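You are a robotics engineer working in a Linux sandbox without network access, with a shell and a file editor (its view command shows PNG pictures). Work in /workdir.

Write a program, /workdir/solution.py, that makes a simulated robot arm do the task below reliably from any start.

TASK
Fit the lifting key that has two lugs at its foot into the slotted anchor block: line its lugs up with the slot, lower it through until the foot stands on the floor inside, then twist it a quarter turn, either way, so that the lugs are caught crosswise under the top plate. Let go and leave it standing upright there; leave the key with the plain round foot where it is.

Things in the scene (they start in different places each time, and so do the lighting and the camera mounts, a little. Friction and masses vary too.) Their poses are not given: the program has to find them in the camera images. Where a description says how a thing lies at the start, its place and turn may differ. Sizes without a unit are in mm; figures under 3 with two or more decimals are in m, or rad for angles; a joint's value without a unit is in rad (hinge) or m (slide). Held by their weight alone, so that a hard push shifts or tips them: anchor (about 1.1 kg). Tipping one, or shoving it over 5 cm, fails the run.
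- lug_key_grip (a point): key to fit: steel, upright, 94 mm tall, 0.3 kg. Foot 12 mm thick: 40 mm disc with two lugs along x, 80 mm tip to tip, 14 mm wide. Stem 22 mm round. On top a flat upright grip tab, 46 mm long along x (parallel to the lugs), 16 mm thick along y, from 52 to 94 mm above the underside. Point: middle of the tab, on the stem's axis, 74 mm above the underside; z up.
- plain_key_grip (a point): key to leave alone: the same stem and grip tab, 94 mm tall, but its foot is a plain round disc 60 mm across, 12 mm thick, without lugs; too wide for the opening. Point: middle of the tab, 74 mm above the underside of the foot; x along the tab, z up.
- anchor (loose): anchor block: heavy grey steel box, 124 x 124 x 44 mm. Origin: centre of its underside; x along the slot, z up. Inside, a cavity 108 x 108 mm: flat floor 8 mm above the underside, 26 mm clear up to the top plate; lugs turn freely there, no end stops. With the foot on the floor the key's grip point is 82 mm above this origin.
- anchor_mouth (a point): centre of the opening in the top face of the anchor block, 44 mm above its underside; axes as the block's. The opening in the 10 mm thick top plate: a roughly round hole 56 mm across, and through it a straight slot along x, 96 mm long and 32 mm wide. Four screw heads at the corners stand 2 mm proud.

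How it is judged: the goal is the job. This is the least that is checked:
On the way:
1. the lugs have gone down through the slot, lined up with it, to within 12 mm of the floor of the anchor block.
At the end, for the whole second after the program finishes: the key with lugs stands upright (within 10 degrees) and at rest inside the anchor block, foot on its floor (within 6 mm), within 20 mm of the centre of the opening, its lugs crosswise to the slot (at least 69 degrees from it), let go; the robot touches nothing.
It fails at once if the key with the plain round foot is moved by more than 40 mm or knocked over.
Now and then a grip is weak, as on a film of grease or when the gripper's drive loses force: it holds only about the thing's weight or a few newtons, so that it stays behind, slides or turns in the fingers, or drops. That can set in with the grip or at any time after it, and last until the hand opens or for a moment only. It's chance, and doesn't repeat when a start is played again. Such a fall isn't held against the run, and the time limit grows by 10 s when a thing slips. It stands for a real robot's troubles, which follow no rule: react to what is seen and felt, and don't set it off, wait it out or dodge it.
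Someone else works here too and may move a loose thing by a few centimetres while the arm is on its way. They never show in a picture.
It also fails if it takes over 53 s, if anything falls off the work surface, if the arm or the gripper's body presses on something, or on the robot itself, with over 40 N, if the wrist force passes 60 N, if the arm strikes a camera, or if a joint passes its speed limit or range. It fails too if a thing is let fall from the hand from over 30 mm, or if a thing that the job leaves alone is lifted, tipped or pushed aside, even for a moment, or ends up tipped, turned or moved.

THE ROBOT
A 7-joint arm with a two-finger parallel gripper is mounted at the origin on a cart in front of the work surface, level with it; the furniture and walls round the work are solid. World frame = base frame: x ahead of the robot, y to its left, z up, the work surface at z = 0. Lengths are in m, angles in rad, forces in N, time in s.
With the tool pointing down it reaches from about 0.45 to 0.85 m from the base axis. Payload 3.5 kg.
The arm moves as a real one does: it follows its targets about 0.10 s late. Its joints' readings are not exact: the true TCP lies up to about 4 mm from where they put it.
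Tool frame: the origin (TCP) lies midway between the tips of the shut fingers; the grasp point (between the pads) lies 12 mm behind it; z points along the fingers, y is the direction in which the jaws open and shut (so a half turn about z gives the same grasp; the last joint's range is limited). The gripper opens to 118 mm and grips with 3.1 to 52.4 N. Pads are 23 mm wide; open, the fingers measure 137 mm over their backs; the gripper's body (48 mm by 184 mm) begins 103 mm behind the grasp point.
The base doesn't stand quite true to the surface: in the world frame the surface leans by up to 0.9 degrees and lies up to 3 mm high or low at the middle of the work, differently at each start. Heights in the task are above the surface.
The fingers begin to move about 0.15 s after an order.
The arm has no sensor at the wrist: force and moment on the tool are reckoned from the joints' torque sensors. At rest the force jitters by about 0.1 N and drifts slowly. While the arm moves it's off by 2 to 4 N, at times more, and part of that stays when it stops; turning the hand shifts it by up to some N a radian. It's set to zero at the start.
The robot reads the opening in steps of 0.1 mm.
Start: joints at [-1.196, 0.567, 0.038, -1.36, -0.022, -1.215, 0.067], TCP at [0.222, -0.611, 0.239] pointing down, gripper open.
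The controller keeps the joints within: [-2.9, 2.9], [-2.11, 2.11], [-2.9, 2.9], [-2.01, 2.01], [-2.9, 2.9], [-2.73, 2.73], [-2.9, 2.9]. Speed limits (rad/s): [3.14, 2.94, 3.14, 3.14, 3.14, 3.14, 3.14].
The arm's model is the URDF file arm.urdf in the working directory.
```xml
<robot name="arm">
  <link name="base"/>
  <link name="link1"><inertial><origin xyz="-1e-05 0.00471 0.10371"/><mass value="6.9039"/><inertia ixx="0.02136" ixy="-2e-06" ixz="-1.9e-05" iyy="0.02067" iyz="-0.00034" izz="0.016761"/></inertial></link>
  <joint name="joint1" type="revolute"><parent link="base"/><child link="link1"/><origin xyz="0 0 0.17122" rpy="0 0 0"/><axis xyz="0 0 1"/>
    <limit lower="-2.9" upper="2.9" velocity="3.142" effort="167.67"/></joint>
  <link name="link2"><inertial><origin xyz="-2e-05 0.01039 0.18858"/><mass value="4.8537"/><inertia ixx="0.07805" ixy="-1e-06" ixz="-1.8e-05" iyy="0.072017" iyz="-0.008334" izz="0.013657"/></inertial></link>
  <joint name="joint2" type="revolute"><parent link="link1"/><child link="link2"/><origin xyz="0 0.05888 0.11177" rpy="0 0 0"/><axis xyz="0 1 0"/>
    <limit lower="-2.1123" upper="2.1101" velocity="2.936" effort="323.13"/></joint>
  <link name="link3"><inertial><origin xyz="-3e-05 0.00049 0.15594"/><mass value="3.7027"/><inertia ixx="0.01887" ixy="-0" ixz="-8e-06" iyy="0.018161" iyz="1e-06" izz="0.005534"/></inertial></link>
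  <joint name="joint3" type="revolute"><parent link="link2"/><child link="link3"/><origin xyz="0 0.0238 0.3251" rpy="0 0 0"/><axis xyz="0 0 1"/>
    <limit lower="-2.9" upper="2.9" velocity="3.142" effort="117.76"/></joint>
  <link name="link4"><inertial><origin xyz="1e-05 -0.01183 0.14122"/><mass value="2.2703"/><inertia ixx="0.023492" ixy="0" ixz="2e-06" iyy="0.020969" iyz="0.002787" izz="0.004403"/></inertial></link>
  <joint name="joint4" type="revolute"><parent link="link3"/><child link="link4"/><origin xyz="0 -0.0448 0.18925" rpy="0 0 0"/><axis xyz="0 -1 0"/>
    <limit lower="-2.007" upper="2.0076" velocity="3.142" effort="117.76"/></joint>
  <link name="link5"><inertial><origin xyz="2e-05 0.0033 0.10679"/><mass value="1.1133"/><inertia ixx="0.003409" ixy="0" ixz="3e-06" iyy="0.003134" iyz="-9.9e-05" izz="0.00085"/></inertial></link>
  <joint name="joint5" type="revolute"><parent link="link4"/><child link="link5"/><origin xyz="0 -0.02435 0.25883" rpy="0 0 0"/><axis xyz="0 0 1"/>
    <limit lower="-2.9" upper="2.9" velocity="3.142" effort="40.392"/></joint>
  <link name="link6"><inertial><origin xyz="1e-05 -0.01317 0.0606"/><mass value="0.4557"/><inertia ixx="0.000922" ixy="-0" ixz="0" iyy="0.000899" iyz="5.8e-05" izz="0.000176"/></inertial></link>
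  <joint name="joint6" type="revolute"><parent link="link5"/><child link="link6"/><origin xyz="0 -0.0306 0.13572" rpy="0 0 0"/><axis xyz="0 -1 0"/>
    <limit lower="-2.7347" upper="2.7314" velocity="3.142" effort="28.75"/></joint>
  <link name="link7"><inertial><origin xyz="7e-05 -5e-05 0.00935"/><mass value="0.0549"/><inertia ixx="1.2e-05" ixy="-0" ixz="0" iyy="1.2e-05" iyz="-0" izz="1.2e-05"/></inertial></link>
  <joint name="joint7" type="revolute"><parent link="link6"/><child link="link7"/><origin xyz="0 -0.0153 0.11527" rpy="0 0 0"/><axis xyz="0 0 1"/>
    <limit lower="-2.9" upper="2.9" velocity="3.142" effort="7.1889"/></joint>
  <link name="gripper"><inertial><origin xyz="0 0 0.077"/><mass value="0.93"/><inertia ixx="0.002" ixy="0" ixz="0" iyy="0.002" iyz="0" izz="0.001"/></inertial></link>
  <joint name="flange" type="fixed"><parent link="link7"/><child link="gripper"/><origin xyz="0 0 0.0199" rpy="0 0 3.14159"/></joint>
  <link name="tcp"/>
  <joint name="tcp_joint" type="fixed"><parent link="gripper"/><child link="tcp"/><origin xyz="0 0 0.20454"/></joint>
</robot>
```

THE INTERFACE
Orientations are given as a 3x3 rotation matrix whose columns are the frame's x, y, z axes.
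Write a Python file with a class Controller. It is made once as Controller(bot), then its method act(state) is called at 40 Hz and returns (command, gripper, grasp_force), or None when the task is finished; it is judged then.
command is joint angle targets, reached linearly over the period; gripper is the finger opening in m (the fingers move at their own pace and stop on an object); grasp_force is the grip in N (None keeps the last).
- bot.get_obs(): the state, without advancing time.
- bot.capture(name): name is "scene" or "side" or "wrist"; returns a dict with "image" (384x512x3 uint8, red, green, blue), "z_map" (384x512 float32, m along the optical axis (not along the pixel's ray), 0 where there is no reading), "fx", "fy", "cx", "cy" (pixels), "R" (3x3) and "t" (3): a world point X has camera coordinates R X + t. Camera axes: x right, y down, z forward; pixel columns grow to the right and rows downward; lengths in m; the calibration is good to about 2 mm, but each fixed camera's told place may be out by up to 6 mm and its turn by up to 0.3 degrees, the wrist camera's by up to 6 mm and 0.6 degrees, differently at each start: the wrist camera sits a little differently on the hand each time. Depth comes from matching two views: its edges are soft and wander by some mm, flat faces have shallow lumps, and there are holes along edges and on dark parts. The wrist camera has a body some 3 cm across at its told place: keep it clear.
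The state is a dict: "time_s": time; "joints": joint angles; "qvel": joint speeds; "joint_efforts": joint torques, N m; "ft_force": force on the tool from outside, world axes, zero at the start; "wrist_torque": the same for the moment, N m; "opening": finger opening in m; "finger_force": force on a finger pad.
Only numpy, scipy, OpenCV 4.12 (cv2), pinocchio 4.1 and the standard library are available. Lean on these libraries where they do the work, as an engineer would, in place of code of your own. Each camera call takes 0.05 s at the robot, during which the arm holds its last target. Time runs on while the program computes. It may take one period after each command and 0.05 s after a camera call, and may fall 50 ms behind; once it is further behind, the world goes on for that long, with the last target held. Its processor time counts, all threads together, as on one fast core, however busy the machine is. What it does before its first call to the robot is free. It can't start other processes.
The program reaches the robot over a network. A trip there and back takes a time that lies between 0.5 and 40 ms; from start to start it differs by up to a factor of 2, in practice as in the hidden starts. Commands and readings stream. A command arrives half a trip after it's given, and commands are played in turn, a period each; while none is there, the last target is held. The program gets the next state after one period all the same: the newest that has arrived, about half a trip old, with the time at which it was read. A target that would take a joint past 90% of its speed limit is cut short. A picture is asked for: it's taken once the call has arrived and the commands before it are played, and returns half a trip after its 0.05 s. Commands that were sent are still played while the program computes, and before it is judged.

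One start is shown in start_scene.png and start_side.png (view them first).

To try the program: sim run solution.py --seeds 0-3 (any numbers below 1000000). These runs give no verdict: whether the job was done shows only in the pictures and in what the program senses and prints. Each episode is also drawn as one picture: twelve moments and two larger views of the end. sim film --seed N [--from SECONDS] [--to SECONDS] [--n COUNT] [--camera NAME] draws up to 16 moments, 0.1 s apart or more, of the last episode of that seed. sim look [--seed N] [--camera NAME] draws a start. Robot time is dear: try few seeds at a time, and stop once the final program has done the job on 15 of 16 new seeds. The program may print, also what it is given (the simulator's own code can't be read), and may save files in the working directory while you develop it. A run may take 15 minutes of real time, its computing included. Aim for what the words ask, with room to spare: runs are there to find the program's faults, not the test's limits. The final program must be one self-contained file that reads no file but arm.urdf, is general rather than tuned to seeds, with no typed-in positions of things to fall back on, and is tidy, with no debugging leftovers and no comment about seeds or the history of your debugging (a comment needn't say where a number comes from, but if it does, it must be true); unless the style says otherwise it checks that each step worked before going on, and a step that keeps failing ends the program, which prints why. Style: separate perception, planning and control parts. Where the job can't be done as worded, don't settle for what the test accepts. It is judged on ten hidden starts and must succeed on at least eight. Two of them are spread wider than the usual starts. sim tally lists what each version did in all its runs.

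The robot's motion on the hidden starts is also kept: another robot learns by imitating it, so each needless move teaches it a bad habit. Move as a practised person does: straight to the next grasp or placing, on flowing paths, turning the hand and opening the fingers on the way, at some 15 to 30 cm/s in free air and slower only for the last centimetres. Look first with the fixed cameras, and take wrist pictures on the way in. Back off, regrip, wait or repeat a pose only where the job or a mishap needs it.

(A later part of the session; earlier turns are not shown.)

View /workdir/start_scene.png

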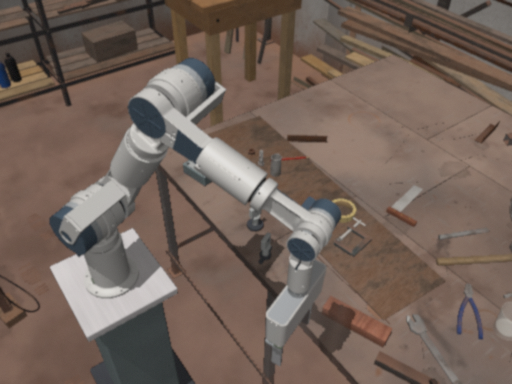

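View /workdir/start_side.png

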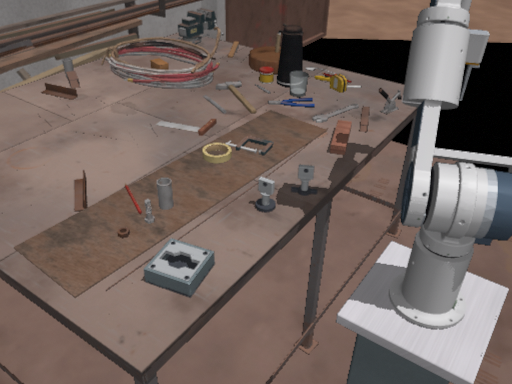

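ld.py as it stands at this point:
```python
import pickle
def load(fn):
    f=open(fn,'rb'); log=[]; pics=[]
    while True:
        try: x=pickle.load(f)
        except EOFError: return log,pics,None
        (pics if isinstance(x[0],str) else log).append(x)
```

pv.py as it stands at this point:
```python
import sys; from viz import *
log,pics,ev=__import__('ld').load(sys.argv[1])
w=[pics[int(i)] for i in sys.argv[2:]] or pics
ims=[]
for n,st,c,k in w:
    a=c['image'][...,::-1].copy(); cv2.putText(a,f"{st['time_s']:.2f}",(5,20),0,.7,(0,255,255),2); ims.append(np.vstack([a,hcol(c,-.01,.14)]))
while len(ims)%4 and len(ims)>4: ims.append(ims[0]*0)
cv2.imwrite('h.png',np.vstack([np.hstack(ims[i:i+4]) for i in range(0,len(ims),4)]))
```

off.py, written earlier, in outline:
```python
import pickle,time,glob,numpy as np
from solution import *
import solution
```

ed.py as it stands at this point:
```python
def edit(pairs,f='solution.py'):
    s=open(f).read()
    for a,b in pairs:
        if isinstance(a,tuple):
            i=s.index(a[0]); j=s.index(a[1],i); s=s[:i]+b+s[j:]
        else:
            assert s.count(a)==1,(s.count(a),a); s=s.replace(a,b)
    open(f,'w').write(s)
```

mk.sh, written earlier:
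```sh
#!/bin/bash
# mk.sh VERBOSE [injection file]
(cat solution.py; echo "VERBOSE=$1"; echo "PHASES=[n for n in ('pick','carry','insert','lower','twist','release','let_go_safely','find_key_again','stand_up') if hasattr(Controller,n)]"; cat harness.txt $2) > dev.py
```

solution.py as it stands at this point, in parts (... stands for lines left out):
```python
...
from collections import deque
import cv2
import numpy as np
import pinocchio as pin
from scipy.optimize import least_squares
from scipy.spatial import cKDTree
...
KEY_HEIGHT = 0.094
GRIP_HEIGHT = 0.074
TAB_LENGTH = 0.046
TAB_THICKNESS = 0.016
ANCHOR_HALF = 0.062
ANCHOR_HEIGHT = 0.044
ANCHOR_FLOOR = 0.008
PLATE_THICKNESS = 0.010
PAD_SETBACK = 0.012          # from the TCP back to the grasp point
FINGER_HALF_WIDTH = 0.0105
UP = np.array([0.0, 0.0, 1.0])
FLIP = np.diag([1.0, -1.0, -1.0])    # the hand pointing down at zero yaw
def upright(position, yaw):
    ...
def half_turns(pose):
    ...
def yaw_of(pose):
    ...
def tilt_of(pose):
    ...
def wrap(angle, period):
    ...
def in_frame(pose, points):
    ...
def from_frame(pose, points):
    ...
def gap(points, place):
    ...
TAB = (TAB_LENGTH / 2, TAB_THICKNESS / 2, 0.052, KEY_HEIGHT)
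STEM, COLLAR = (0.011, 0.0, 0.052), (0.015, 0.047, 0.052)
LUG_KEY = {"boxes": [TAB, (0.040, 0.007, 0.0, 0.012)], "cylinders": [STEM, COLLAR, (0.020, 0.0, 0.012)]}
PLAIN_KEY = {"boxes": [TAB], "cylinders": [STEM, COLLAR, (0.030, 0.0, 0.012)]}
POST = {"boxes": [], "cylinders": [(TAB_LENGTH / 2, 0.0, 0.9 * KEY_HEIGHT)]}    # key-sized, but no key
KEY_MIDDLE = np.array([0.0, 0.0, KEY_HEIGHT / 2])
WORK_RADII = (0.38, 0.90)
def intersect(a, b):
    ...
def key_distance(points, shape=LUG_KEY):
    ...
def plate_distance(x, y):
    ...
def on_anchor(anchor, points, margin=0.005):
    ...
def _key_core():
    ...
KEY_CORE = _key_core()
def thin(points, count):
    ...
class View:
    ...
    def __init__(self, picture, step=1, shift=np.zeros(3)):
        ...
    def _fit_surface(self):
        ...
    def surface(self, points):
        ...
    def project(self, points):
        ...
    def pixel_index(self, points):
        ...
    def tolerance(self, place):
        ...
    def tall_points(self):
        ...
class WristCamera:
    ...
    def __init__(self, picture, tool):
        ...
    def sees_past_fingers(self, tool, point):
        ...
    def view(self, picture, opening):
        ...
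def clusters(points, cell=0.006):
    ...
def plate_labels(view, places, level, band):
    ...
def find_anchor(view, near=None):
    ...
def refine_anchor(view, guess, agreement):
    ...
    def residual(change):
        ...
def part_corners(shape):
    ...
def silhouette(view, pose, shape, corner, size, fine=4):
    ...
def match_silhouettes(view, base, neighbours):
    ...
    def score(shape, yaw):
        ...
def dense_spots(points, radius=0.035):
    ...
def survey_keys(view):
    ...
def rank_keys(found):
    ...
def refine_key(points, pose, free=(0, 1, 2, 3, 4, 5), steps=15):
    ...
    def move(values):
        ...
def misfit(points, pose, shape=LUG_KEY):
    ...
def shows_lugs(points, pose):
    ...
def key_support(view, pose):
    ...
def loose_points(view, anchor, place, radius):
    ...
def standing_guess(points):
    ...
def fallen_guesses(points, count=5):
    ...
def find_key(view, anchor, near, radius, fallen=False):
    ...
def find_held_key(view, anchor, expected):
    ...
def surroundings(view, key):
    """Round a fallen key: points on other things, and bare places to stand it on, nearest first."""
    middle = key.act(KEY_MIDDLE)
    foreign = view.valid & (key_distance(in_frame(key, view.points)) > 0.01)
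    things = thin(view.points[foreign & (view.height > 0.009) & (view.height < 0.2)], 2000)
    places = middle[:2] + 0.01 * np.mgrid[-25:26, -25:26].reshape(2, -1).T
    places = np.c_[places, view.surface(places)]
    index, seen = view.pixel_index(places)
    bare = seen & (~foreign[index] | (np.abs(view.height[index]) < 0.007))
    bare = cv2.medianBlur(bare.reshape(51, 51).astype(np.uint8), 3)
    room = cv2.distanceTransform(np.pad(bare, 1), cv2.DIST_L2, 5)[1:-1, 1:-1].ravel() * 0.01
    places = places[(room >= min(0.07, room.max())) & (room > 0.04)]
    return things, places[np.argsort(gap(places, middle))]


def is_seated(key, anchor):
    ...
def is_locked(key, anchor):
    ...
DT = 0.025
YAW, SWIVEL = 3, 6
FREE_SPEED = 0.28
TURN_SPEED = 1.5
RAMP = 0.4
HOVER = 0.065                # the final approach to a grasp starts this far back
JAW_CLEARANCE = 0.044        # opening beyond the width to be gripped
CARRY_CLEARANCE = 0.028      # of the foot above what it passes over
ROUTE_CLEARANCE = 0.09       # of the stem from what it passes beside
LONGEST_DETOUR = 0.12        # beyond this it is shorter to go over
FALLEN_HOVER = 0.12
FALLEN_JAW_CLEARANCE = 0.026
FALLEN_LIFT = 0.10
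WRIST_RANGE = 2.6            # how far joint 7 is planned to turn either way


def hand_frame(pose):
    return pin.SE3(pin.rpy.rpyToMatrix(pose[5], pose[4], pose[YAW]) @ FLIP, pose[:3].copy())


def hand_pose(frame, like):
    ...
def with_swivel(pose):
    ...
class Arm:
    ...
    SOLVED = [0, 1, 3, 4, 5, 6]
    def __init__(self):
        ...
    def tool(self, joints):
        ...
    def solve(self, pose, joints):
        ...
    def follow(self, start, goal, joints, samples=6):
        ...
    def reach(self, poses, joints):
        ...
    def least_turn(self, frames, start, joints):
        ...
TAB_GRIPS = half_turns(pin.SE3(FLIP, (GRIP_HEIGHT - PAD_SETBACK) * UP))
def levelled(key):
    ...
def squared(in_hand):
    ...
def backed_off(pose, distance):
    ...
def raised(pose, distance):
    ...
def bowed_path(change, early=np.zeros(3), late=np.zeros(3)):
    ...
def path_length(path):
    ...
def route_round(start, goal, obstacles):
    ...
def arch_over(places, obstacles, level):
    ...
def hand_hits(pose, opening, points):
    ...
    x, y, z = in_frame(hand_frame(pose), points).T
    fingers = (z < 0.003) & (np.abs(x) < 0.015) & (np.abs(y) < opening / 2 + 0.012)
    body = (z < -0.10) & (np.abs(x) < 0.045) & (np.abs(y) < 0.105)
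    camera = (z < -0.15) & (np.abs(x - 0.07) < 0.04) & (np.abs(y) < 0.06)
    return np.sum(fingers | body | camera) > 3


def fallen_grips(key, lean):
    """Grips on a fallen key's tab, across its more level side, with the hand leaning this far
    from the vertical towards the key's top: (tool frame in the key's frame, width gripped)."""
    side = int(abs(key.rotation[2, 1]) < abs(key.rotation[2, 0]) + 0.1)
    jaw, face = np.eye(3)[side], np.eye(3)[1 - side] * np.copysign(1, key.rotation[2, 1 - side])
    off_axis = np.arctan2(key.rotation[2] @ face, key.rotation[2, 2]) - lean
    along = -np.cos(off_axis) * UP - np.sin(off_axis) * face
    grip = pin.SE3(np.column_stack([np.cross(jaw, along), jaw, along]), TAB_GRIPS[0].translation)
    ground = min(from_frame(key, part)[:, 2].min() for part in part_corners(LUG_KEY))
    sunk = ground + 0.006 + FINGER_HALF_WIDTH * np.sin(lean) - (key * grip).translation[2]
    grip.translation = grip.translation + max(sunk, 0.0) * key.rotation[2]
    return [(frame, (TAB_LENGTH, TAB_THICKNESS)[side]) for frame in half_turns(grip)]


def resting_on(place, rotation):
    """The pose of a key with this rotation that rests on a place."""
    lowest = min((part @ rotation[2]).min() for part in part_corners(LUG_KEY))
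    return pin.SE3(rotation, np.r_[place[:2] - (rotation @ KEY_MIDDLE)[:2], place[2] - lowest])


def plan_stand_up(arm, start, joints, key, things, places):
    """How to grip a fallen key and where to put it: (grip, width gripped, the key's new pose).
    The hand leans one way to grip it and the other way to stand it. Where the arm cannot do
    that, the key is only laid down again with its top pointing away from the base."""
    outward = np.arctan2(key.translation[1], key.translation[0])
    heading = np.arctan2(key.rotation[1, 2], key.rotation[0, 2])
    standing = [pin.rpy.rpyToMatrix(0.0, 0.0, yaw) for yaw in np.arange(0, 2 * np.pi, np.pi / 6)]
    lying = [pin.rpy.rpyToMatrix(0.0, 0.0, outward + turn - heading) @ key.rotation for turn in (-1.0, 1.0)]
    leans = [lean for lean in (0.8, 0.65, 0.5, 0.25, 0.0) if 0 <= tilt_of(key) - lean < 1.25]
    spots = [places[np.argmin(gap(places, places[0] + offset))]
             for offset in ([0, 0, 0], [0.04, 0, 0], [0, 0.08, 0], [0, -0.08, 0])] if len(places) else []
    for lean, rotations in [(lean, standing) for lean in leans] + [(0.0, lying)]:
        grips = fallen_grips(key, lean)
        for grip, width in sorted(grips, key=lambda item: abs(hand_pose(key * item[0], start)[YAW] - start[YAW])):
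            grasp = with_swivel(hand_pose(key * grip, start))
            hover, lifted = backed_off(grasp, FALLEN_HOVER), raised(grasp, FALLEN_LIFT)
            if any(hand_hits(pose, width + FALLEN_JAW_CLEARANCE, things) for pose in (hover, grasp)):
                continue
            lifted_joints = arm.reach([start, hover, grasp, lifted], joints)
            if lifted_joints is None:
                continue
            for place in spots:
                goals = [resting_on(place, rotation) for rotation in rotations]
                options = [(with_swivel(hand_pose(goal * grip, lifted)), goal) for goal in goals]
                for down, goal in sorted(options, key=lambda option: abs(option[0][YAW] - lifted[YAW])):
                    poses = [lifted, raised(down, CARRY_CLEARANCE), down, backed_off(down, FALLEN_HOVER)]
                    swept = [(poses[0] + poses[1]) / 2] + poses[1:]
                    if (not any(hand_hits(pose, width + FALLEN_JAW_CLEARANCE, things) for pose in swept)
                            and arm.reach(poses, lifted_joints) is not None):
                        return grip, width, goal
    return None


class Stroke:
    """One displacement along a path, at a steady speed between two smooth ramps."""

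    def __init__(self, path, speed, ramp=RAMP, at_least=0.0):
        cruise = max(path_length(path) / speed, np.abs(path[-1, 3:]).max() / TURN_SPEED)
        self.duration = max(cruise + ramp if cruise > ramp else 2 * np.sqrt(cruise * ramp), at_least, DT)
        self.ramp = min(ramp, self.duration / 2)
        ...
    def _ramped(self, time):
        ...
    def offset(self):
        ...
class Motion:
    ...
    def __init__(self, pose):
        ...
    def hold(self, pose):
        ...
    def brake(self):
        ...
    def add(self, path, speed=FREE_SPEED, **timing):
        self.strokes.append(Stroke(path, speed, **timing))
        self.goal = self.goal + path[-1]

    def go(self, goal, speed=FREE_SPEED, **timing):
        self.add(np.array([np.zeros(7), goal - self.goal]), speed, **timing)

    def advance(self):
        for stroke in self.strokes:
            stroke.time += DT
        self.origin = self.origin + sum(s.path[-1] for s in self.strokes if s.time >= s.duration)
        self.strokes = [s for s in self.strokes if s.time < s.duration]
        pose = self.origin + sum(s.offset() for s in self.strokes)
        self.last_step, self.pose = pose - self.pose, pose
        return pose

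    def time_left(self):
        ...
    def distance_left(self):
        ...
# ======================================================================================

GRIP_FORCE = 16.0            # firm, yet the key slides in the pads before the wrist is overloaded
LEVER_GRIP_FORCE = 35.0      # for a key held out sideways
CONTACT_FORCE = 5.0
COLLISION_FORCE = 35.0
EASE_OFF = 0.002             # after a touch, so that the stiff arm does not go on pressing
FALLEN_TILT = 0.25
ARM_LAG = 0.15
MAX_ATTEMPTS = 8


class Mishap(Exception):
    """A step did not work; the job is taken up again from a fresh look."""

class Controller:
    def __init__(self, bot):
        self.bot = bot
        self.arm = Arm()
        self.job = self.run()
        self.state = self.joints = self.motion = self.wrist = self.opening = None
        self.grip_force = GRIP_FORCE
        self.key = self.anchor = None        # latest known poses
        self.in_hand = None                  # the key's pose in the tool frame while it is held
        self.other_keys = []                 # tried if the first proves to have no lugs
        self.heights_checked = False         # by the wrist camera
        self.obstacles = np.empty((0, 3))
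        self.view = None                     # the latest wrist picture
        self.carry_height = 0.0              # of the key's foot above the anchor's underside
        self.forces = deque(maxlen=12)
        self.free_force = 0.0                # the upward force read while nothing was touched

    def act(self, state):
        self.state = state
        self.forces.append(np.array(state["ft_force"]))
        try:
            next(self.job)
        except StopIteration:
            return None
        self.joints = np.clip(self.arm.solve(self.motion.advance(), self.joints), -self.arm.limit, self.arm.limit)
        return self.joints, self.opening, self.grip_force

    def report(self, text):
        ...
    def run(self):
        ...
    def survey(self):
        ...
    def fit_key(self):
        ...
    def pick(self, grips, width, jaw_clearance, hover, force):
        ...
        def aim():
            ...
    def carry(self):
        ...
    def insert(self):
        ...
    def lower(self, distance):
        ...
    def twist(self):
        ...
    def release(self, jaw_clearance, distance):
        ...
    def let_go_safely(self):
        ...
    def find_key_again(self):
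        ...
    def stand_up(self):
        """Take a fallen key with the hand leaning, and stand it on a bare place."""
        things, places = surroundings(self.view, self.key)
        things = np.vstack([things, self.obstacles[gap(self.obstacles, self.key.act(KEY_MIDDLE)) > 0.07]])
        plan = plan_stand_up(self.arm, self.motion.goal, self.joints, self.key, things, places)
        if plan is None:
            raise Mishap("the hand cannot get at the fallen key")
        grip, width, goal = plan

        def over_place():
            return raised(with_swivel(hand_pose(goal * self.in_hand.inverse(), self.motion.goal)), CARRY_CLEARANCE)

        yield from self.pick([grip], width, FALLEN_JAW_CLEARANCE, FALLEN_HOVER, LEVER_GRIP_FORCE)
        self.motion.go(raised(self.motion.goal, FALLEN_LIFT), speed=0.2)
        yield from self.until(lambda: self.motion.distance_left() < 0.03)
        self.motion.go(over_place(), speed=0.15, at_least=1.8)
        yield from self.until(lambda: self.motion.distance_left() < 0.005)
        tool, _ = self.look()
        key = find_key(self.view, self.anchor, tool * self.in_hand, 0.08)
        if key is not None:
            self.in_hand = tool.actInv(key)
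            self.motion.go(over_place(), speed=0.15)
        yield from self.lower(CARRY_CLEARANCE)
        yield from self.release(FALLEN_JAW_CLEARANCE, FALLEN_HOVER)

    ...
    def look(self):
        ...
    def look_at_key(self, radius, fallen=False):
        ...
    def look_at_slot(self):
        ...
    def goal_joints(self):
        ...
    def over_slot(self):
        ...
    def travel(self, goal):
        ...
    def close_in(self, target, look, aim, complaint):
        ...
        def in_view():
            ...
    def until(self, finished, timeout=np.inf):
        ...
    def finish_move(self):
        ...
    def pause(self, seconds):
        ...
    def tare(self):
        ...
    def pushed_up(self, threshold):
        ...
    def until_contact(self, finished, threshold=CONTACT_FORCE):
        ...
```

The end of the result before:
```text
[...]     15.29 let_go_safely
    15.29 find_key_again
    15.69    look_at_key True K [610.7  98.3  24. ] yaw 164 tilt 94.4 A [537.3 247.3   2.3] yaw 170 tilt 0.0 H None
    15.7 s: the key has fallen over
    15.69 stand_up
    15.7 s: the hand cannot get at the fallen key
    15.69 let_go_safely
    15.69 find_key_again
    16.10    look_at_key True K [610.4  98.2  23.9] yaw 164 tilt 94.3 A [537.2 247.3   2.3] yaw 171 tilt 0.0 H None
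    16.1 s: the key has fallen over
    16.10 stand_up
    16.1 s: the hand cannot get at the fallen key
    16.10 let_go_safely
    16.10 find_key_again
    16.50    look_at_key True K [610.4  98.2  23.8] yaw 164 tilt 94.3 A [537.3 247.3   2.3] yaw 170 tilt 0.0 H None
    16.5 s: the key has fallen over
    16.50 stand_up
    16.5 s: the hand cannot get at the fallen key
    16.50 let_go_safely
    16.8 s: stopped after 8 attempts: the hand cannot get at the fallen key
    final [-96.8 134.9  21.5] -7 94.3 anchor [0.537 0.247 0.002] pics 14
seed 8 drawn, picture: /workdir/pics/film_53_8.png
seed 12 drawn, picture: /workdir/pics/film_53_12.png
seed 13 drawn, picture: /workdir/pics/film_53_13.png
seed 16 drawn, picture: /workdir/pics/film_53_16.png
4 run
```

```bash
cd /workdir; export OMP_NUM_THREADS=1; python3 - <<'E'
from ld import load; import numpy as np
np.set_printoptions(suppress=True,precision=2,linewidth=200)
for f in ('data/run_21262414.pk','data/run_964209713.pk'):
    log,_,_=load(f); q=np.array([l[2][0] for l in log]); v=np.diff(q,axis=0)/.025
    for i in np.where(abs(v).max(1)>2.2)[0][::3]: print(round(log[i][0]['time_s'],2),log[i][3],q[i],v[i],log[i][1][3:])
    print()
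E
python3 pv.py data/run_59314811.pk 4 6 8 9; sim film --seed 13 --from 5.8 --to 15 --n 16 --camera scene
```

View /workdir/h.png

View /workdir/pics/part_2_13.png

```text
7.78 pick [ 0.88  0.6  -0.17 -1.53 -0.   -0.99  0.51] [ 0.98 -0.08  0.   -0.36 -1.55  0.44  2.47] [ 0.23 -0.07 -0.07 -0.17]
7.85 pick [ 0.96  0.6  -0.17 -1.56 -0.14 -0.97  0.73] [ 1.31  0.24  0.   -0.18 -2.18 -0.03  3.58] [ 0.18 -0.15 -0.14 -0.17]
7.92 pick [ 1.06  0.63 -0.17 -1.56 -0.3  -0.99  1.01] [ 1.27  0.74  0.    0.34 -1.98 -0.92  3.63] [ 0.12 -0.25 -0.24 -0.17]
8.0 pick [ 1.15  0.69 -0.17 -1.52 -0.43 -1.08  1.26] [ 0.97  1.14  0.    0.91 -1.22 -1.57  2.81] [ 0.05 -0.36 -0.35 -0.17]

7.64 pick [ 0.5   0.47 -0.04 -1.74  0.02 -0.83  0.44] [-0.33 -0.45 -0.26 -0.88  0.48  1.05 -2.34] [ 0.01 -0.09  0.04 -0.04]
7.72 pick [ 0.47  0.44 -0.06 -1.8   0.07 -0.76  0.25] [-0.48 -0.39 -0.26 -0.75  0.87  0.89 -2.86] [ 0.12 -0.13  0.06 -0.06]
7.79 pick [ 0.43  0.41 -0.08 -1.86  0.15 -0.7   0.02] [-0.65 -0.3  -0.26 -0.55  1.31  0.59 -3.39] [ 0.23 -0.17  0.09 -0.08]
7.87 pick [ 0.38  0.39 -0.1  -1.89  0.25 -0.66 -0.24] [-0.82 -0.16 -0.26 -0.35  1.67  0.2  -3.85] [ 0.34 -0.22  0.11 -0.1 ]
7.94 pick [ 0.32  0.39 -0.12 -1.91  0.38 -0.66 -0.54] [-0.96  0.02 -0.26 -0.15  1.78 -0.24 -4.05] [ 0.45 -0.26  0.13 -0.12]
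8.02 pick [ 0.24  0.39 -0.14 -1.92  0.52 -0.69 -0.84] [-1.04  0.21 -0.26  0.02  1.59 -0.65 -3.89] [ 0.56 -0.3   0.15 -0.14]
8.09 pick [ 0.16  0.41 -0.16 -1.91  0.62 -0.74 -1.12] [-1.02  0.42 -0.25  0.18  1.19 -0.94 -3.46] [ 0.66 -0.35  0.17 -0.16]
8.17 pick [ 0.09  0.45 -0.18 -1.9   0.7  -0.82 -1.37] [-0.92  0.59 -0.24  0.32  0.76 -1.08 -2.93] [ 0.77 -0.39  0.19 -0.18]
8.24 pick [ 0.02  0.5  -0.19 -1.87  0.75 -0.9  -1.57] [-0.7   0.64 -0.21  0.39  0.39 -0.98 -2.2 ] [ 0.87 -0.42  0.21 -0.19]
10.82 pick [ 0.14  0.55 -0.22 -1.85  0.74 -0.85 -1.46] [ 0.74 -0.2   0.   -0.04 -1.16  0.67  3.03] [ 0.84 -0.36  0.22 -0.22]
10.89 pick [ 0.2   0.54 -0.22 -1.85  0.64 -0.81 -1.22] [ 0.71 -0.02  0.    0.16 -1.41  0.25  3.37] [ 0.74 -0.27  0.21 -0.22]
10.97 pick [ 0.25  0.54 -0.22 -1.84  0.54 -0.8  -0.97] [ 0.57  0.15  0.    0.36 -1.34 -0.23  3.23] [ 0.63 -0.18  0.19 -0.22]
11.04 pick [ 0.29  0.56 -0.22 -1.8   0.44 -0.83 -0.73] [ 0.39  0.3   0.    0.55 -1.06 -0.65  2.87] [ 0.51 -0.1   0.18 -0.22]
11.12 pick [ 0.31  0.58 -0.22 -1.76  0.37 -0.89 -0.53] [ 0.21  0.42  0.    0.7  -0.69 -0.96  2.42] [ 0.4  -0.01  0.17 -0.22]

picture: /workdir/pics/part_2_13.png
```

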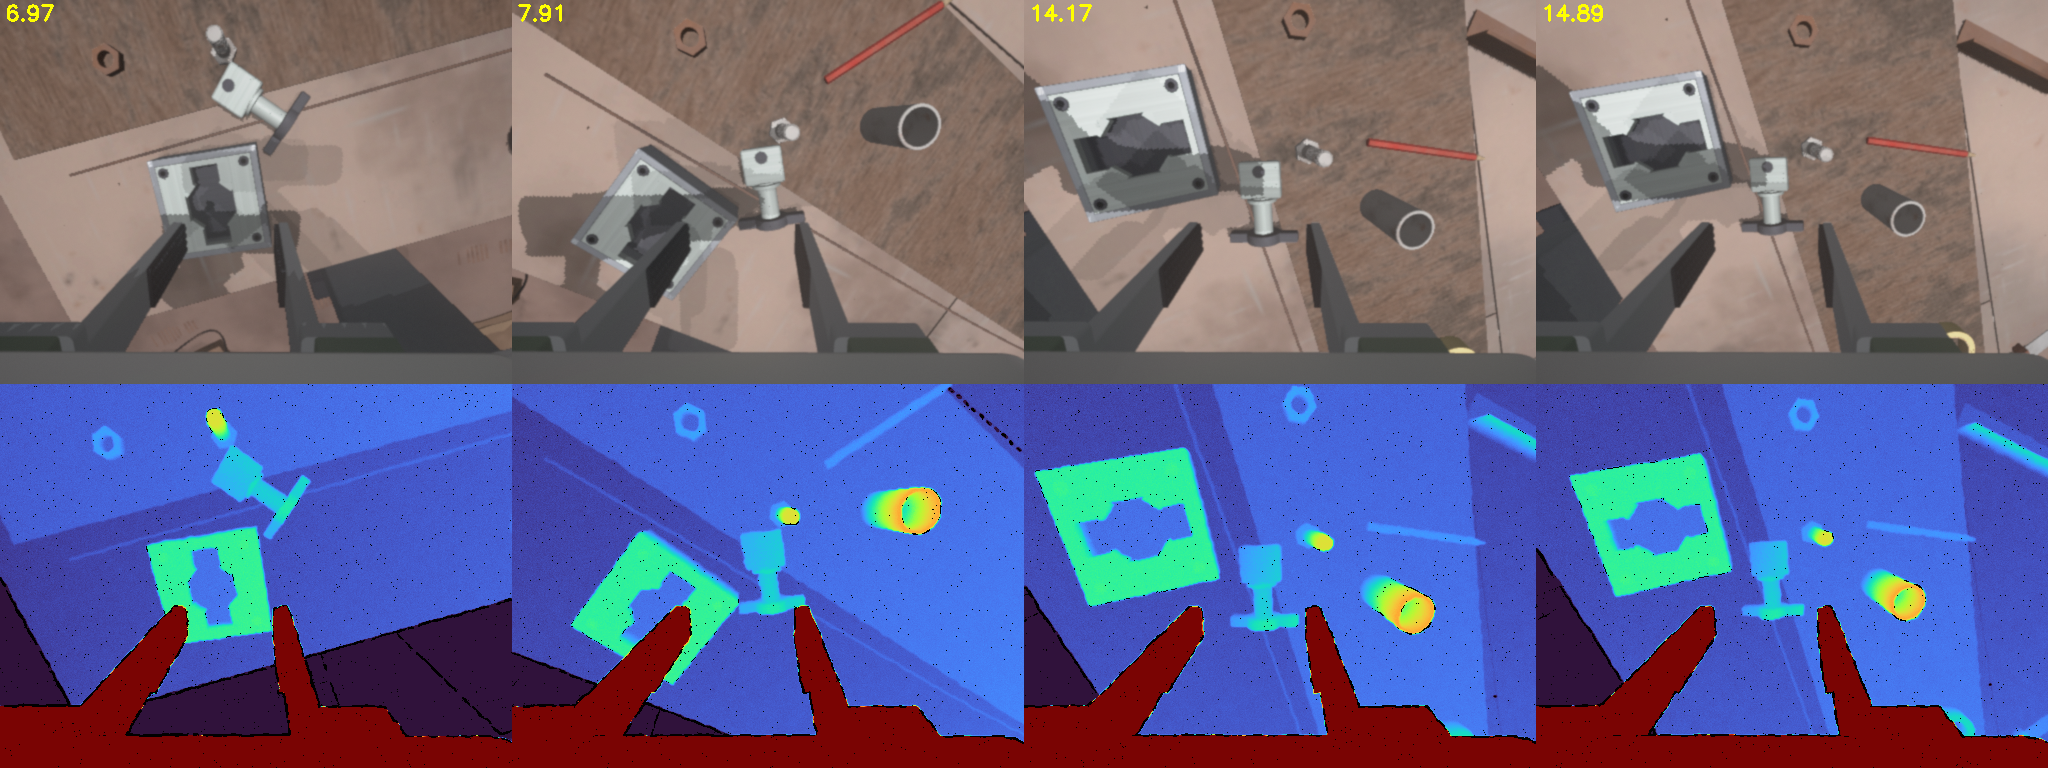

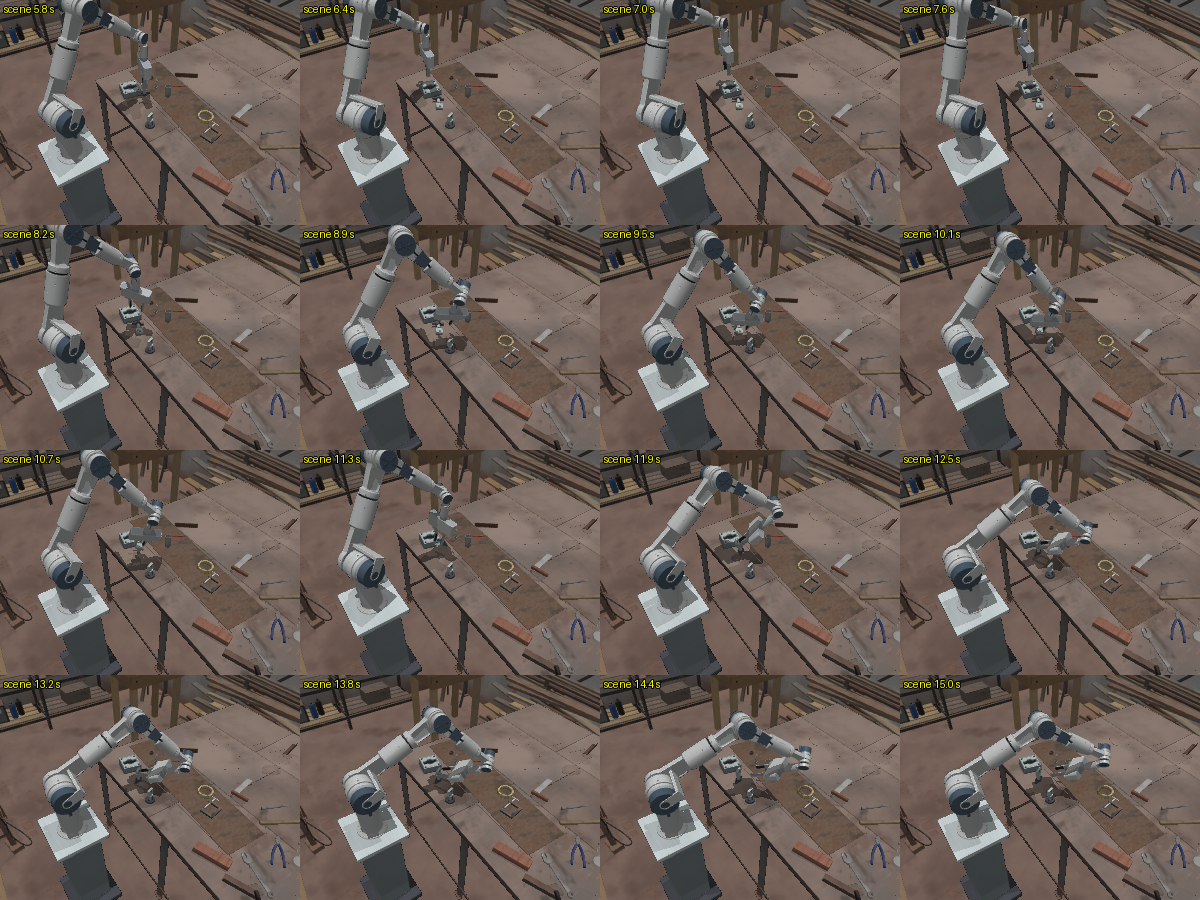

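```bash
cd /workdir; export OMP_NUM_THREADS=1; cat > t4.py <<'E'
from ld import load; import numpy as np, solution as S, time
from solution import *; from off import f
log,pics,_=load('data/run_59314811.pk'); arm=Arm(); w=WristCamera(pics[0][2],arm.tool(pics[0][1]['joints'])); v0=View(pics[1][2]); a=find_anchor(v0)
hh=S.hand_hits; rr=Arm.reach
def h(*x): r=hh(*x); r and print('H',end=''); return r
def r(s,p,j): o=rr(s,p,j); print('r' if o is not None else 'R',end=''); return o
S.hand_hits=h; Arm.reach=r
for i in (4,8):
    n,st,c,k=pics[i]; v,tool=w.view(c,st['opening']); a=find_anchor(v,a); key=find_key(v,a,upright([.6,.12,0],0),.2,True)
    th,pl=surroundings(v,key); print(f(key),len(th),len(pl),pl[:2]); t=time.process_time()
    p=plan_stand_up(arm,log[k][1],log[k][2][0],key,th,pl); print(); print(p and (f(p[2]),f(key*p[0])),time.process_time()-t)
E
python3 t4.py
```

```text
(array([0.5916, 0.1331, 0.0229]), np.float64(-52.4), np.float64(91.4)) 1209 285 [[0.629  0.1416 0.0063]
 [0.639  0.1416 0.0065]]
HHHHHHrr
((array([0.6129, 0.0975, 0.0263]), np.float64(-19.8), np.float64(91.4)), (array([0.6409, 0.1708, 0.0213]), np.float64(37.6), np.float64(170.5))) 0.007495335999999964
(array([0.6101, 0.0984, 0.024 ]), np.float64(-16.3), np.float64(94.4)) 1819 61 [[0.5842 0.063  0.0061]
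 [0.5842 0.053  0.0062]]
HHHHHHHH
None 0.002796872000000006
```

```bash
cd /workdir; python3 - <<'E'
from ed import edit
edit([
(('''def fallen_grips(''','''def resting_on('''),'''def fallen_grips(key, lean):
    """Grips on a fallen key, as (tool frame in the key's frame, width gripped). With the hand
    leaning towards the key's top they take the tab across its more level side; with the hand
    vertical (no lean) they take the stem, which needs the least room."""
    side = int(abs(key.rotation[2, 1]) < abs(key.rotation[2, 0]) + 0.1)
    jaw, face = np.eye(3)[side], np.eye(3)[1 - side] * np.copysign(1, key.rotation[2, 1 - side])
    off_axis = np.arctan2(key.rotation[2] @ face, key.rotation[2, 2]) - lean
    along = -np.cos(off_axis) * UP - np.sin(off_axis) * face
    if off_axis < STEEPEST_GRIP:
        tip, width = TAB_GRIPS[0].translation, (TAB_LENGTH, TAB_THICKNESS)[side]
    else:
        tip, width = 0.03 * UP + PAD_SETBACK * along, 2 * STEM[0]
    ground = min(from_frame(key, part)[:, 2].min() for part in part_corners(LUG_KEY))
    sunk = ground + 0.006 + FINGER_HALF_WIDTH * np.sin(lean) - key.act(tip)[2]
    grip = pin.SE3(np.column_stack([np.cross(jaw, along), jaw, along]), tip + max(sunk, 0.0) * key.rotation[2])
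    return [(frame, width) for frame in half_turns(grip)]


'''),
(('''def plan_stand_up(''','''class Stroke'''),'''def plan_transfer(arm, start, joints, key, lean, goals, things):
    """The first way found to grip a fallen key at this lean and put it in one of the goal poses,
    which come in groups of falling preference: (grip, width gripped, goal), or None."""
    def turn(pose, before):
        return abs(pose[YAW] - before[YAW])

    for grip, width in sorted(fallen_grips(key, lean), key=lambda item: turn(hand_pose(key * item[0], start), start)):
        def passes(poses, joints):
            swept = np.vstack([np.linspace(a, b, 4)[1:] for a, b in zip(poses, poses[1:])])
            if not any(hand_hits(pose, width + FALLEN_JAW_CLEARANCE, things) for pose in swept):
                return arm.reach(poses, joints)

        grasp = with_swivel(hand_pose(key * grip, start))
        lifted = raised(grasp, FALLEN_LIFT)
        lifted_joints = passes([start, backed_off(grasp, FALLEN_HOVER), grasp, lifted], joints)
        if lifted_joints is None:
            continue
        for group in goals:
            options = [(with_swivel(hand_pose(goal * grip, lifted)), goal) for goal in group]
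            for down, goal in sorted(options, key=lambda option: turn(option[0], lifted)):
                poses = [lifted, raised(down, FALLEN_LIFT), down, backed_off(down, FALLEN_HOVER)]
                if passes(poses, lifted_joints) is not None:
                    return grip, width, goal
    return None


def plan_stand_up(arm, start, joints, key, things, places):
    """How to grip a fallen key and where to put it. The hand leans one way to grip it and the
    other way to stand it. Where it cannot, the key is first laid down where it can."""
    def about_vertical(angle):
        return pin.rpy.rpyToMatrix(0.0, 0.0, angle)

    def leaves_room(goal):
        grip, width = fallen_grips(goal, 0.8)[0]
        grasp = hand_pose(goal * grip, start)
        return not any(hand_hits(pose, width + 2 * FALLEN_JAW_CLEARANCE, things)
                       for pose in (grasp, backed_off(grasp, FALLEN_HOVER)))

    standing = [[resting_on(place, about_vertical(yaw)) for yaw in np.arange(0, 2 * np.pi, np.pi / 6)]
                for place in places[:4]]
    for lean in (0.8, 0.65, 0.5, 0.25, 0.0):
        if 0 <= tilt_of(key) - lean < STEEPEST_GRIP:
            if plan := plan_transfer(arm, start, joints, key, lean, standing, things):
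                return plan
    heading = np.arctan2(key.rotation[1, 2], key.rotation[0, 2])
    lying = [[resting_on(place, about_vertical(np.arctan2(place[1], place[0]) + aside - heading) @ key.rotation)
              for aside in (-1.4, -1.0, -0.6, 0.6, 1.0, 1.4)] for place in places]
    lying = [list(filter(leaves_room, group)) for group in lying] + lying
    return plan_transfer(arm, start, joints, key, 0.0, lying, things)


'''),
("FALLEN_LIFT = 0.10\n","FALLEN_LIFT = 0.115\nSTEEPEST_GRIP = 1.25         # between hand and key, for a key that is to be stood up\n"),
('''    return things, places[np.argsort(gap(places, middle))]
''','''    spread = []
    for place in places[np.argsort(gap(places, middle))]:
        if len(spread) < 10 and all(gap(place, other) > 0.045 for other in spread):
            spread.append(place)
    return things, spread
'''),
("bare places to stand it on, nearest first","a few bare places for it, nearest first"),
("self.motion.goal)), CARRY_CLEARANCE)","self.motion.goal)), FALLEN_LIFT)"),
("self.lower(CARRY_CLEARANCE)","self.lower(FALLEN_LIFT)"),
("self.motion.go(over_place(), speed=0.15, at_least=1.8)","self.motion.go(over_place(), speed=0.2, at_least=1.5)"),
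('''    def advance(self):
        for stroke in self.strokes:
            stroke.time += DT
''','''    def advance(self, seconds):
        for stroke in self.strokes:
            stroke.time += seconds
'''),
('''        self.joints = np.clip(self.arm.solve(self.motion.advance(), self.joints), -self.arm.limit, self.arm.limit)
''','''        joints = self.arm.solve(self.motion.advance(self.pace * DT), self.joints)
        joints = np.clip(joints, -self.arm.limit, self.arm.limit)
        joint_speed = np.abs(joints - self.joints).max() / DT
        self.pace = np.clip(self.pace * JOINT_SPEED / (joint_speed + 1e-6), 0.1, min(self.pace + 0.05, 1.0))
        self.joints = joints
'''),
("        self.grip_force = GRIP_FORCE\n","        self.grip_force = GRIP_FORCE\n        self.pace = 1.0                      # slows the motion's clock where a joint would race\n"),
("FALLEN_TILT = 0.25\n","JOINT_SPEED = 1.8\nFALLEN_TILT = 0.25\n"),
])
E
export OMP_NUM_THREADS=1; python3 t4.py
./mk.sh 1 inj_drop.txt; sim run dev.py --seeds 16,14,15,31,25 | grep -v -E '^    [0-9.]+ (carry|insert|lower|twist|release|pick|find_key_again|let_go_safely|stand_up)$' | cut -c1-170
```

```text
(array([0.5916, 0.1331, 0.0229]), np.float64(-52.4), np.float64(91.4)) 1209 10 [array([0.629 , 0.1416, 0.0063]), array([0.589 , 0.1116, 0.006 ])]
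HHHHHHHHHHHHHHHHHHHHHHHHHHHHHHHHHrr
((array([0.5955, 0.1746, 0.0263]), np.float64(45.6), np.float64(91.4)), (array([0.6167, 0.1498, 0.0103]), np.float64(37.6), np.float64(170.5))) 0.04927940799999997
(array([0.6101, 0.0984, 0.024 ]), np.float64(-16.3), np.float64(94.4)) 1819 6 [array([0.5842, 0.063 , 0.0061]), array([0.6742, 0.253 , 0.0059])]
HHHHHHHHHHHHHHHHHHHHHHrr
((array([0.5714, 0.1081, 0.0272]), np.float64(17.2), np.float64(94.4)), (array([0.6222, 0.126 , 0.0101]), np.float64(73.7), np.float64(164.4))) 0.035244617000000034
seed 16: ran (25.78 s, 0.11 s of it while the program computed)
  peaks (forces smoothed over 0.04 s; joint_speed as a share of its limit): {'wrist_N': 13.42, 'joint_speed': 0.49}; upsets: ['lug_key was moved 20 mm at 1.4 s']
  printed:
    data/run_592590492.pk
    0.00    survey True K [ 500.2 -289.6    8.6] yaw 45 tilt 0.0 A [533.7 251.3   2.4] yaw 172 tilt 0.0 H None
    1.99    look_at_key True K [ 520.  -296.2    6.1] yaw 43 tilt 1.1 A [533.7 251.3  -0. ] yaw 172 tilt 0.0 H None
    2.29    look_at_key True K [ 520.5 -295.9    6. ] yaw 41 tilt 0.5 A [533.7 251.3  -0. ] yaw 172 tilt 0.0 H None
    6.04 INJECT drop 0.05
    6.22    look_at_slot True K [539.1 228.2  72.2] yaw 166 tilt 0.4 A [535.  247.1   2.1] yaw 170 tilt 0.0 H [ 1.2 -0.3 64.3]
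    6.5 s: the key slipped out of the fingers
    7.60    look_at_key True K [518.5 249.8  10.7] yaw 123 tilt 0.8 A [535.5 247.    2.5] yaw 171 tilt 0.0 H None
    8.32    look_at_key True K [517.4 250.7  10.9] yaw 125 tilt 1.1 A [534.9 247.4   2.5] yaw 170 tilt 0.0 H None
    10.53    look_at_slot False K [546.7 229.3  53.8] yaw 152 tilt 6.5 A [534.9 247.4   2.5] yaw 170 tilt 0.0 H [30.5  9.7 84. ]
    10.73    look_at_slot False K [554.6 228.3  55.1] yaw 164 tilt 6.2 A [534.9 247.4   2.5] yaw 170 tilt 0.0 H [31.6 14.4 82.3]
    10.93    look_at_slot False K [559.6 229.5  55.2] yaw 170 tilt 3.4 A [534.9 247.4   2.5] yaw 170 tilt 0.0 H [32.4 15.3 82.2]
    10.9 s: the slot and the held key cannot be made out
    14.66    look_at_key True K [537.4 244.5  10.7] yaw 172 tilt 2.0 A [552.9 260.1   2.1] yaw -141 tilt 0.0 H None
    14.66    look_at_key True K [536.9 244.4  10.8] yaw 174 tilt 1.8 A [553.  260.1   2.1] yaw -142 tilt 0.0 H None
    16.94    look_at_slot False K [536.9 244.4  10.8] yaw 174 tilt 1.8 A [553.  260.1   2.1] yaw -142 tilt 0.0 H [ 0. -0. 62.]
    17.14    look_at_slot False K [536.9 244.4  10.8] yaw 174 tilt 1.8 A [553.  260.1   2.1] yaw -142 tilt 0.0 H [ 0. -0. 62.]
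    17.34    look_at_slot False K [578.6 265.6  51.7] yaw -143 tilt 12.4 A [553.  260.1   2.1] yaw -142 tilt 0.0 H [26.7  8.2 85.5]
    17.3 s: the slot and the held key cannot be made out
    20.98    look_at_key True K [558.9 261.4  10.7] yaw -136 tilt 1.3 A [553.  260.1   2.1] yaw -142 tilt 0.0 H None
    21.10    look_at_key True K [559.6 260.7  10.4] yaw -140 tilt 2.4 A [553.  260.1   2.1] yaw -142 tilt 0.0 H None
    24.43    look_at_key True K [555.2 262.9  10.3] yaw 132 tilt 2.6 A [553.  260.1   2.1] yaw -142 tilt 0.0 H None
    24.4 s: done: the key stands locked in the anchor
    final [-3.5 -0.8  8.2] -86 2.6 anchor [0.553 0.26  0.002] pics 18
seed 14: ran (11.37 s, 0.11 s of it while the program computed)
  peaks (forces smoothed over 0.04 s; joint_speed as a share of its limit): {'wrist_N': 3.67, 'joint_speed': 0.51}
  printed:
    data/run_542914047.pk
    0.00    survey True K [468.  -95.2  -2.9] yaw 15 tilt 0.0 A [508.6 144.3  -4.7] yaw 23 tilt 0.0 H None
    2.09    look_at_key True K [ 467.2 -102.3   -0.8] yaw 17 tilt 0.5 A [508.6 144.3  -2.5] yaw 23 tilt 0.0 H None
    2.57    look_at_key True K [ 465.6 -103.5   -1. ] yaw 15 tilt 0.6 A [508.6 144.3  -2.5] yaw 23 tilt 0.0 H None
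    4.88    look_at_slot True K [481.8  -5.1  72.2] yaw 18 tilt 0.1 A [508.9 137.1  -2.1] yaw 20 tilt 0.0 H [-0.4 -0.1 61.2]
    5.15 INJECT drop 0.06
    5.38    look_at_slot True K [504.5 110.1  45.5] yaw 20 tilt 0.2 A [508.  137.8  -2.6] yaw 19 tilt 0.0 H [ 0.  -0.1 87.9]
    5.6 s: the key slipped out of the fingers
    6.53    look_at_key True K [513.7 144.8   5.7] yaw 89 tilt 0.9 A [508.4 137.4  -2.7] yaw 20 tilt 0.0 H None
    6.53    look_at_key True K [513.1 144.4   5.7] yaw 90 tilt 0.4 A [508.4 137.5  -2.7] yaw 20 tilt 0.0 H None
    7.53    look_at_key True K [516.3 143.3   5.8] yaw 91 tilt 2.8 A [508.2 137.9  -2.5] yaw 20 tilt 0.0 H None
    10.02    look_at_key True K [513.5 145.5   6. ] yaw 110 tilt 0.9 A [507.8 138.1  -2.3] yaw 20 tilt 0.0 H None
    10.0 s: done: the key stands locked in the anchor
    final [7.9 4.9 8.3] 90 0.9 anchor [ 0.508  0.138 -0.002] pics 10
seed 15: ran (14.7 s, 0.1 s of it while the program computed)
  peaks (forces smoothed over 0.04 s; joint_speed as a share of its limit): {'wrist_N': 19.38, 'joint_speed': 0.48}
  printed:
    data/run_537596233.pk
    0.00    survey True K [451.1 -25.5  -7.5] yaw 150 tilt 0.0 A [517.4 238.4  -5.2] yaw 153 tilt 0.0 H None
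    2.71    look_at_key True K [459.7 -37.9   0. ] yaw 152 tilt 0.9 A [517.4 238.4   2.3] yaw 153 tilt 0.0 H None
    2.98    look_at_key True K [459.3 -36.8   0.1] yaw 150 tilt 1.8 A [517.4 238.4   2.3] yaw 153 tilt 0.0 H None
    5.28 INJECT drop 0.17
    5.56    look_at_slot False K [459.3 -36.8   0.1] yaw 150 tilt 1.8 A [524.7 229.4   3.4] yaw 153 tilt 0.0 H [ 0. -0. 62.]
    5.7 s: the key slipped out of the fingers
    6.72    look_at_key True K [465.6 144.5   2.2] yaw 149 tilt 1.6 A [524.2 230.8   3. ] yaw 153 tilt 0.0 H None
    6.72    look_at_key True K [465.1 143.7   2.1] yaw 148 tilt 1.1 A [523.8 230.9   3. ] yaw 154 tilt 0.0 H None
    7.34    look_at_key True K [465.2 143.5   2.2] yaw 148 tilt 1.2 A [524.  230.3   3. ] yaw 153 tilt 0.0 H None
    9.03    look_at_slot True K [464.4 137.   36. ] yaw 147 tilt 0.8 A [524.8 229.2   3.3] yaw 153 tilt 0.0 H [ 1.1 -0.3 61.7]
    9.67    look_at_slot True K [509.6 204.1  77.9] yaw 152 tilt 0.7 A [523.8 231.2   2.7] yaw 153 tilt 0.0 H [ 0.4 -0.2 61.8]
    11.12    look_at_slot True K [524.4 231.   11.2] yaw 153 tilt 0.8 A [524.2 230.5   2.8] yaw 153 tilt 0.0 H [ 0.9 -0.2 61.7]
    13.34    look_at_key True K [525.2 229.6  11.1] yaw -118 tilt 0.9 A [524.8 229.2   3. ] yaw 152 tilt 0.0 H None
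    13.3 s: done: the key stands locked in the anchor
    final [-0.2 -0.6  8.1] 90 0.9 anchor [0.525 0.229 0.003] pics 12
seed 31: ran (30.08 s, 2.51 s of it while the program computed)
  peaks (forces smoothed over 0.04 s; joint_speed as a share of its limit): {'wrist_N': 5.78, 'joint_speed': 0.6}; upsets: ['lug_key was moved 18 mm at 1.8 s']
  printed:
    data/run_585443337.pk
    0.00    survey True K [ 518.  -195.3    0.2] yaw 150 tilt 0.0 A [479.4  27.1  -1.5] yaw -1 tilt 0.0 H None
    1.87    look_at_key True K [ 528.  -181.1   -2.5] yaw 156 tilt 0.9 A [479.4  27.1  -4.2] yaw -1 tilt 0.0 H None
    2.37    look_at_key True K [ 526.3 -181.4   -1.2] yaw 156 tilt 0.3 A [488.9  23.4  -3. ] yaw -2 tilt 0.0 H None
    4.0 s: the key slipped out of the fingers
    4.53    look_at_key True K [ 524.7 -182.6   -1.2] yaw 155 tilt 0.3 A [488.9  23.5  -2.9] yaw -2 tilt 0.0 H None
    4.70    look_at_key True K [ 525.8 -182.3   -1.3] yaw 155 tilt 0.8 A [488.8  23.6  -2.9] yaw -2 tilt 0.0 H None
    6.95 INJECT drop 0.22
    7.22    look_at_slot True K [ 517.4 -105.3   94.1] yaw 164 tilt 4.9 A [487.8  23.3  -2. ] yaw -3 tilt 0.0 H [ 8.1  3.  92.6]
    7.4 s: the key slipped out of the fingers
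    7.83    look_at_key False K [513.5 -79.7  94.4] yaw 167 tilt 4.9 A [486.6  28.8  -1.5] yaw -4 tilt 0.0 H None
    8.51    look_at_key False K [513.5 -79.7  94.4] yaw 167 tilt 4.9 A [486.8  28.5  -1.9] yaw -5 tilt 0.0 H None
    9.02    look_at_key False K [521.7 -99.1   0.4] yaw 30 tilt 0.0 A [487.6  28.6  -2.2] yaw -5 tilt 0.0 H None
    10.35    look_at_key False K [513.5  70.3  94.4] yaw 0 tilt 0.0 A [485.2  29.1  -0.8] yaw -4 tilt 0.0 H None
    12.12    look_at_key False K [ 513.5 -229.7   94.4] yaw 0 tilt 0.0 A [485.2  29.1  -0.8] yaw -4 tilt 0.0 H None
    12.1 s: the key with lugs cannot be found
    12.72    look_at_key False K [513.5 -79.7  94.4] yaw 167 tilt 4.9 A [485.2  29.1  -0.8] yaw -4 tilt 0.0 H None
    13.74    look_at_key False K [513.5 -79.7  94.4] yaw 167 tilt 4.9 A [486.9  28.5  -2.1] yaw -5 tilt 0.0 H None
    14.32    look_at_key False K [521.7 -99.1   0.4] yaw 30 tilt 0.0 A [487.   28.7  -2.2] yaw -5 tilt 0.0 H None
    15.65    look_at_key False K [513.5  70.3  94.4] yaw 0 tilt 0.0 A [485.3  29.2  -0.7] yaw -4 tilt 0.0 H None
    17.37    look_at_key False K [ 513.5 -229.7   94.4] yaw 0 tilt 0.0 A [485.3  29.2  -0.7] yaw -4 tilt 0.0 H None
    17.4 s: the key with lugs cannot be found
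    17.95    look_at_key False K [513.5 -79.7  94.4] yaw 167 tilt 4.9 A [485.3  29.2  -0.7] yaw -4 tilt 0.0 H None
    18.98    look_at_key False K [513.5 -79.7  94.4] yaw 167 tilt 4.9 A [486.9  28.6  -2. ] yaw -5 tilt 0.0 H None
    19.56    look_at_key False K [521.7 -99.1   0.4] yaw 30 tilt 0.0 A [487.3  28.6  -2.2] yaw -4 tilt 0.0 H None
    20.82    look_at_key False K [513.5  70.3  94.4] yaw 0 tilt 0.0 A [485.3  28.8  -0.7] yaw -4 tilt 0.0 H None
    22.59    look_at_key True K [ 685.  -401.2   11.4] yaw 4 tilt 88.3 A [485.3  28.8  -0.7] yaw -4 tilt 0.0 H None
    22.6 s: the key has fallen over
    23.66    look_at_key False K [ 685.  -401.2   11.4] yaw 4 tilt 88.3 A [485.3  28.8  -0.7] yaw -4 tilt 0.0 H None
    24.46    look_at_key False K [ 685.  -401.2   11.4] yaw 4 tilt 88.3 A [485.3  28.8  -0.7] yaw -4 tilt 0.0 H None
    24.66    look_at_key False K [ 685.  -401.2   11.4] yaw 4 tilt 88.3 A [485.3  28.8  -0.7] yaw -4 tilt 0.0 H None
    24.87    look_at_key False K [ 685.  -401.2   11.4] yaw 4 tilt 88.3 A [485.3  28.8  -0.7] yaw -4 tilt 0.0 H None
    24.9 s: the key with lugs is not where it was
    25.59    look_at_key False K [ 685.  -401.2   11.4] yaw 4 tilt 88.3 A [485.3  28.8  -0.7] yaw -4 tilt 0.0 H None
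    26.74    look_at_key True K [ 684.2 -359.1   15.9] yaw -92 tilt 91.2 A [485.3  28.8  -0.7] yaw -4 tilt 0.0 H None
    26.7 s: the key has fallen over
    26.7 s: the hand cannot get at the fallen key
    27.26    look_at_key True K [ 681.  -364.5   14.6] yaw -87 tilt 90.2 A [485.3  28.8  -0.7] yaw -4 tilt 0.0 H None
    27.3 s: the key has fallen over
    27.3 s: the hand cannot get at the fallen key
    27.76    look_at_key False K [ 681.  -364.5   14.6] yaw -87 tilt 90.2 A [485.3  28.8  -0.7] yaw -4 tilt 0.0 H None
    28.38    look_at_key True K [ 502.5 -588.5   24.7] yaw 11 tilt 89.0 A [485.3  28.8  -0.7] yaw -4 tilt 0.0 H None
    28.4 s: the key has fallen over
    28.4 s: the hand cannot get at the fallen key
    28.8 s: stopped after 8 attempts: the hand cannot get at the fallen key
    final [  61.4 -614.5   25.4] 15 89.0 anchor [ 0.485  0.029 -0.001] pics 31
seed 25: ran (32.47 s, 0.24 s of it while the program computed)
  peaks (forces smoothed over 0.04 s; joint_speed as a share of its limit): {'wrist_N': 12.37, 'joint_speed': 0.6}
  printed:
    data/run_780352491.pk
    0.00    survey True K [ 538.  -400.     5.8] yaw 60 tilt 0.0 A [512.6  21.4   0.4] yaw 170 tilt 0.0 H None
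    1.87    look_at_key True K [ 542.8 -413.2    0.9] yaw 50 tilt 1.1 A [512.6  21.4  -4.5] yaw 170 tilt 0.0 H None
    2.14    look_at_key True K [ 543.4 -414.4    0.8] yaw 49 tilt 1.0 A [512.6  21.4  -4.5] yaw 170 tilt 0.0 H None
    3.8 s: the key slipped out of the fingers
    4.27    look_at_key True K [ 540.4 -411.3    0.7] yaw 52 tilt 1.0 A [512.6  21.4  -4.5] yaw 170 tilt 0.0 H None
    4.27    look_at_key True K [ 540.6 -411.5    0.7] yaw 49 tilt 1.1 A [512.6  21.4  -4.5] yaw 170 tilt 0.0 H None
    7.38 INJECT drop 0.17
    7.8 s: the key slipped out of the fingers
    8.82    look_at_key True K [618.5 -45.   39.6] yaw 11 tilt 97.8 A [524.    8.8  -0.6] yaw 171 tilt 0.0 H None
    8.8 s: the key has fallen over
    9.26    look_at_key True K [618.5 -44.6  39.3] yaw -18 tilt 97.4 A [524.    9.   -0.6] yaw 171 tilt 0.0 H None
    9.79    look_at_key True K [618.3 -43.9  39.3] yaw -19 tilt 97.8 A [524.9   8.5  -0.5] yaw 171 tilt 0.0 H None
    16.47    look_at_key True K [609.7 -21.4  39.4] yaw -38 tilt 97.4 A [525.1   8.4  -1. ] yaw 171 tilt 0.0 H None
    16.5 s: the key has fallen over
    16.47    look_at_key True K [609.2 -21.6  39.8] yaw -32 tilt 97.8 A [525.2   8.4  -1.1] yaw 171 tilt 0.0 H None
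    17.23    look_at_key True K [610.  -22.1  39.2] yaw -25 tilt 97.4 A [526.9   7.6  -1.1] yaw 170 tilt 0.0 H None
    23.68    look_at_key True K [646.8 -51.9   4.9] yaw 89 tilt 1.1 A [524.7   9.9  -1.4] yaw 172 tilt 0.0 H None
    24.11    look_at_key True K [647.3 -52.    4.8] yaw 92 tilt 0.8 A [525.    9.9  -1.4] yaw 172 tilt 0.0 H None
    24.78    look_at_key True K [648.1 -51.2   4.6] yaw 91 tilt 0.3 A [525.1   8.3  -1.4] yaw 172 tilt 0.0 H None
    27.52    look_at_slot True K [543.7  -3.1  72.4] yaw 160 tilt 0.5 A [523.7   8.8  -0.9] yaw 171 tilt 0.0 H [ 0.1 -0.1 62. ]
    28.94    look_at_slot True K [523.9   9.1   7.9] yaw 171 tilt 0.3 A [522.5   8.4  -0.9] yaw 171 tilt 0.0 H [-0.4 -0.4 62. ]
    31.12    look_at_key True K [522.8   9.4   7.7] yaw -100 tilt 1.2 A [522.5   8.8  -0.4] yaw 171 tilt 0.0 H None
    31.1 s: done: the key stands locked in the anchor
    final [-0.3 -0.7  8.1] 89 1.2 anchor [ 0.522  0.009 -0.   ] pics 20
seed 14 drawn, picture: /workdir/pics/film_58_14.png
seed 15 drawn, picture: /workdir/pics/film_58_15.png
seed 16 drawn, picture: /workdir/pics/film_58_16.png
seed 25 drawn, picture: /workdir/pics/film_58_25.png
seed 31 drawn, picture: /workdir/pics/film_58_31.png
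5 run
```

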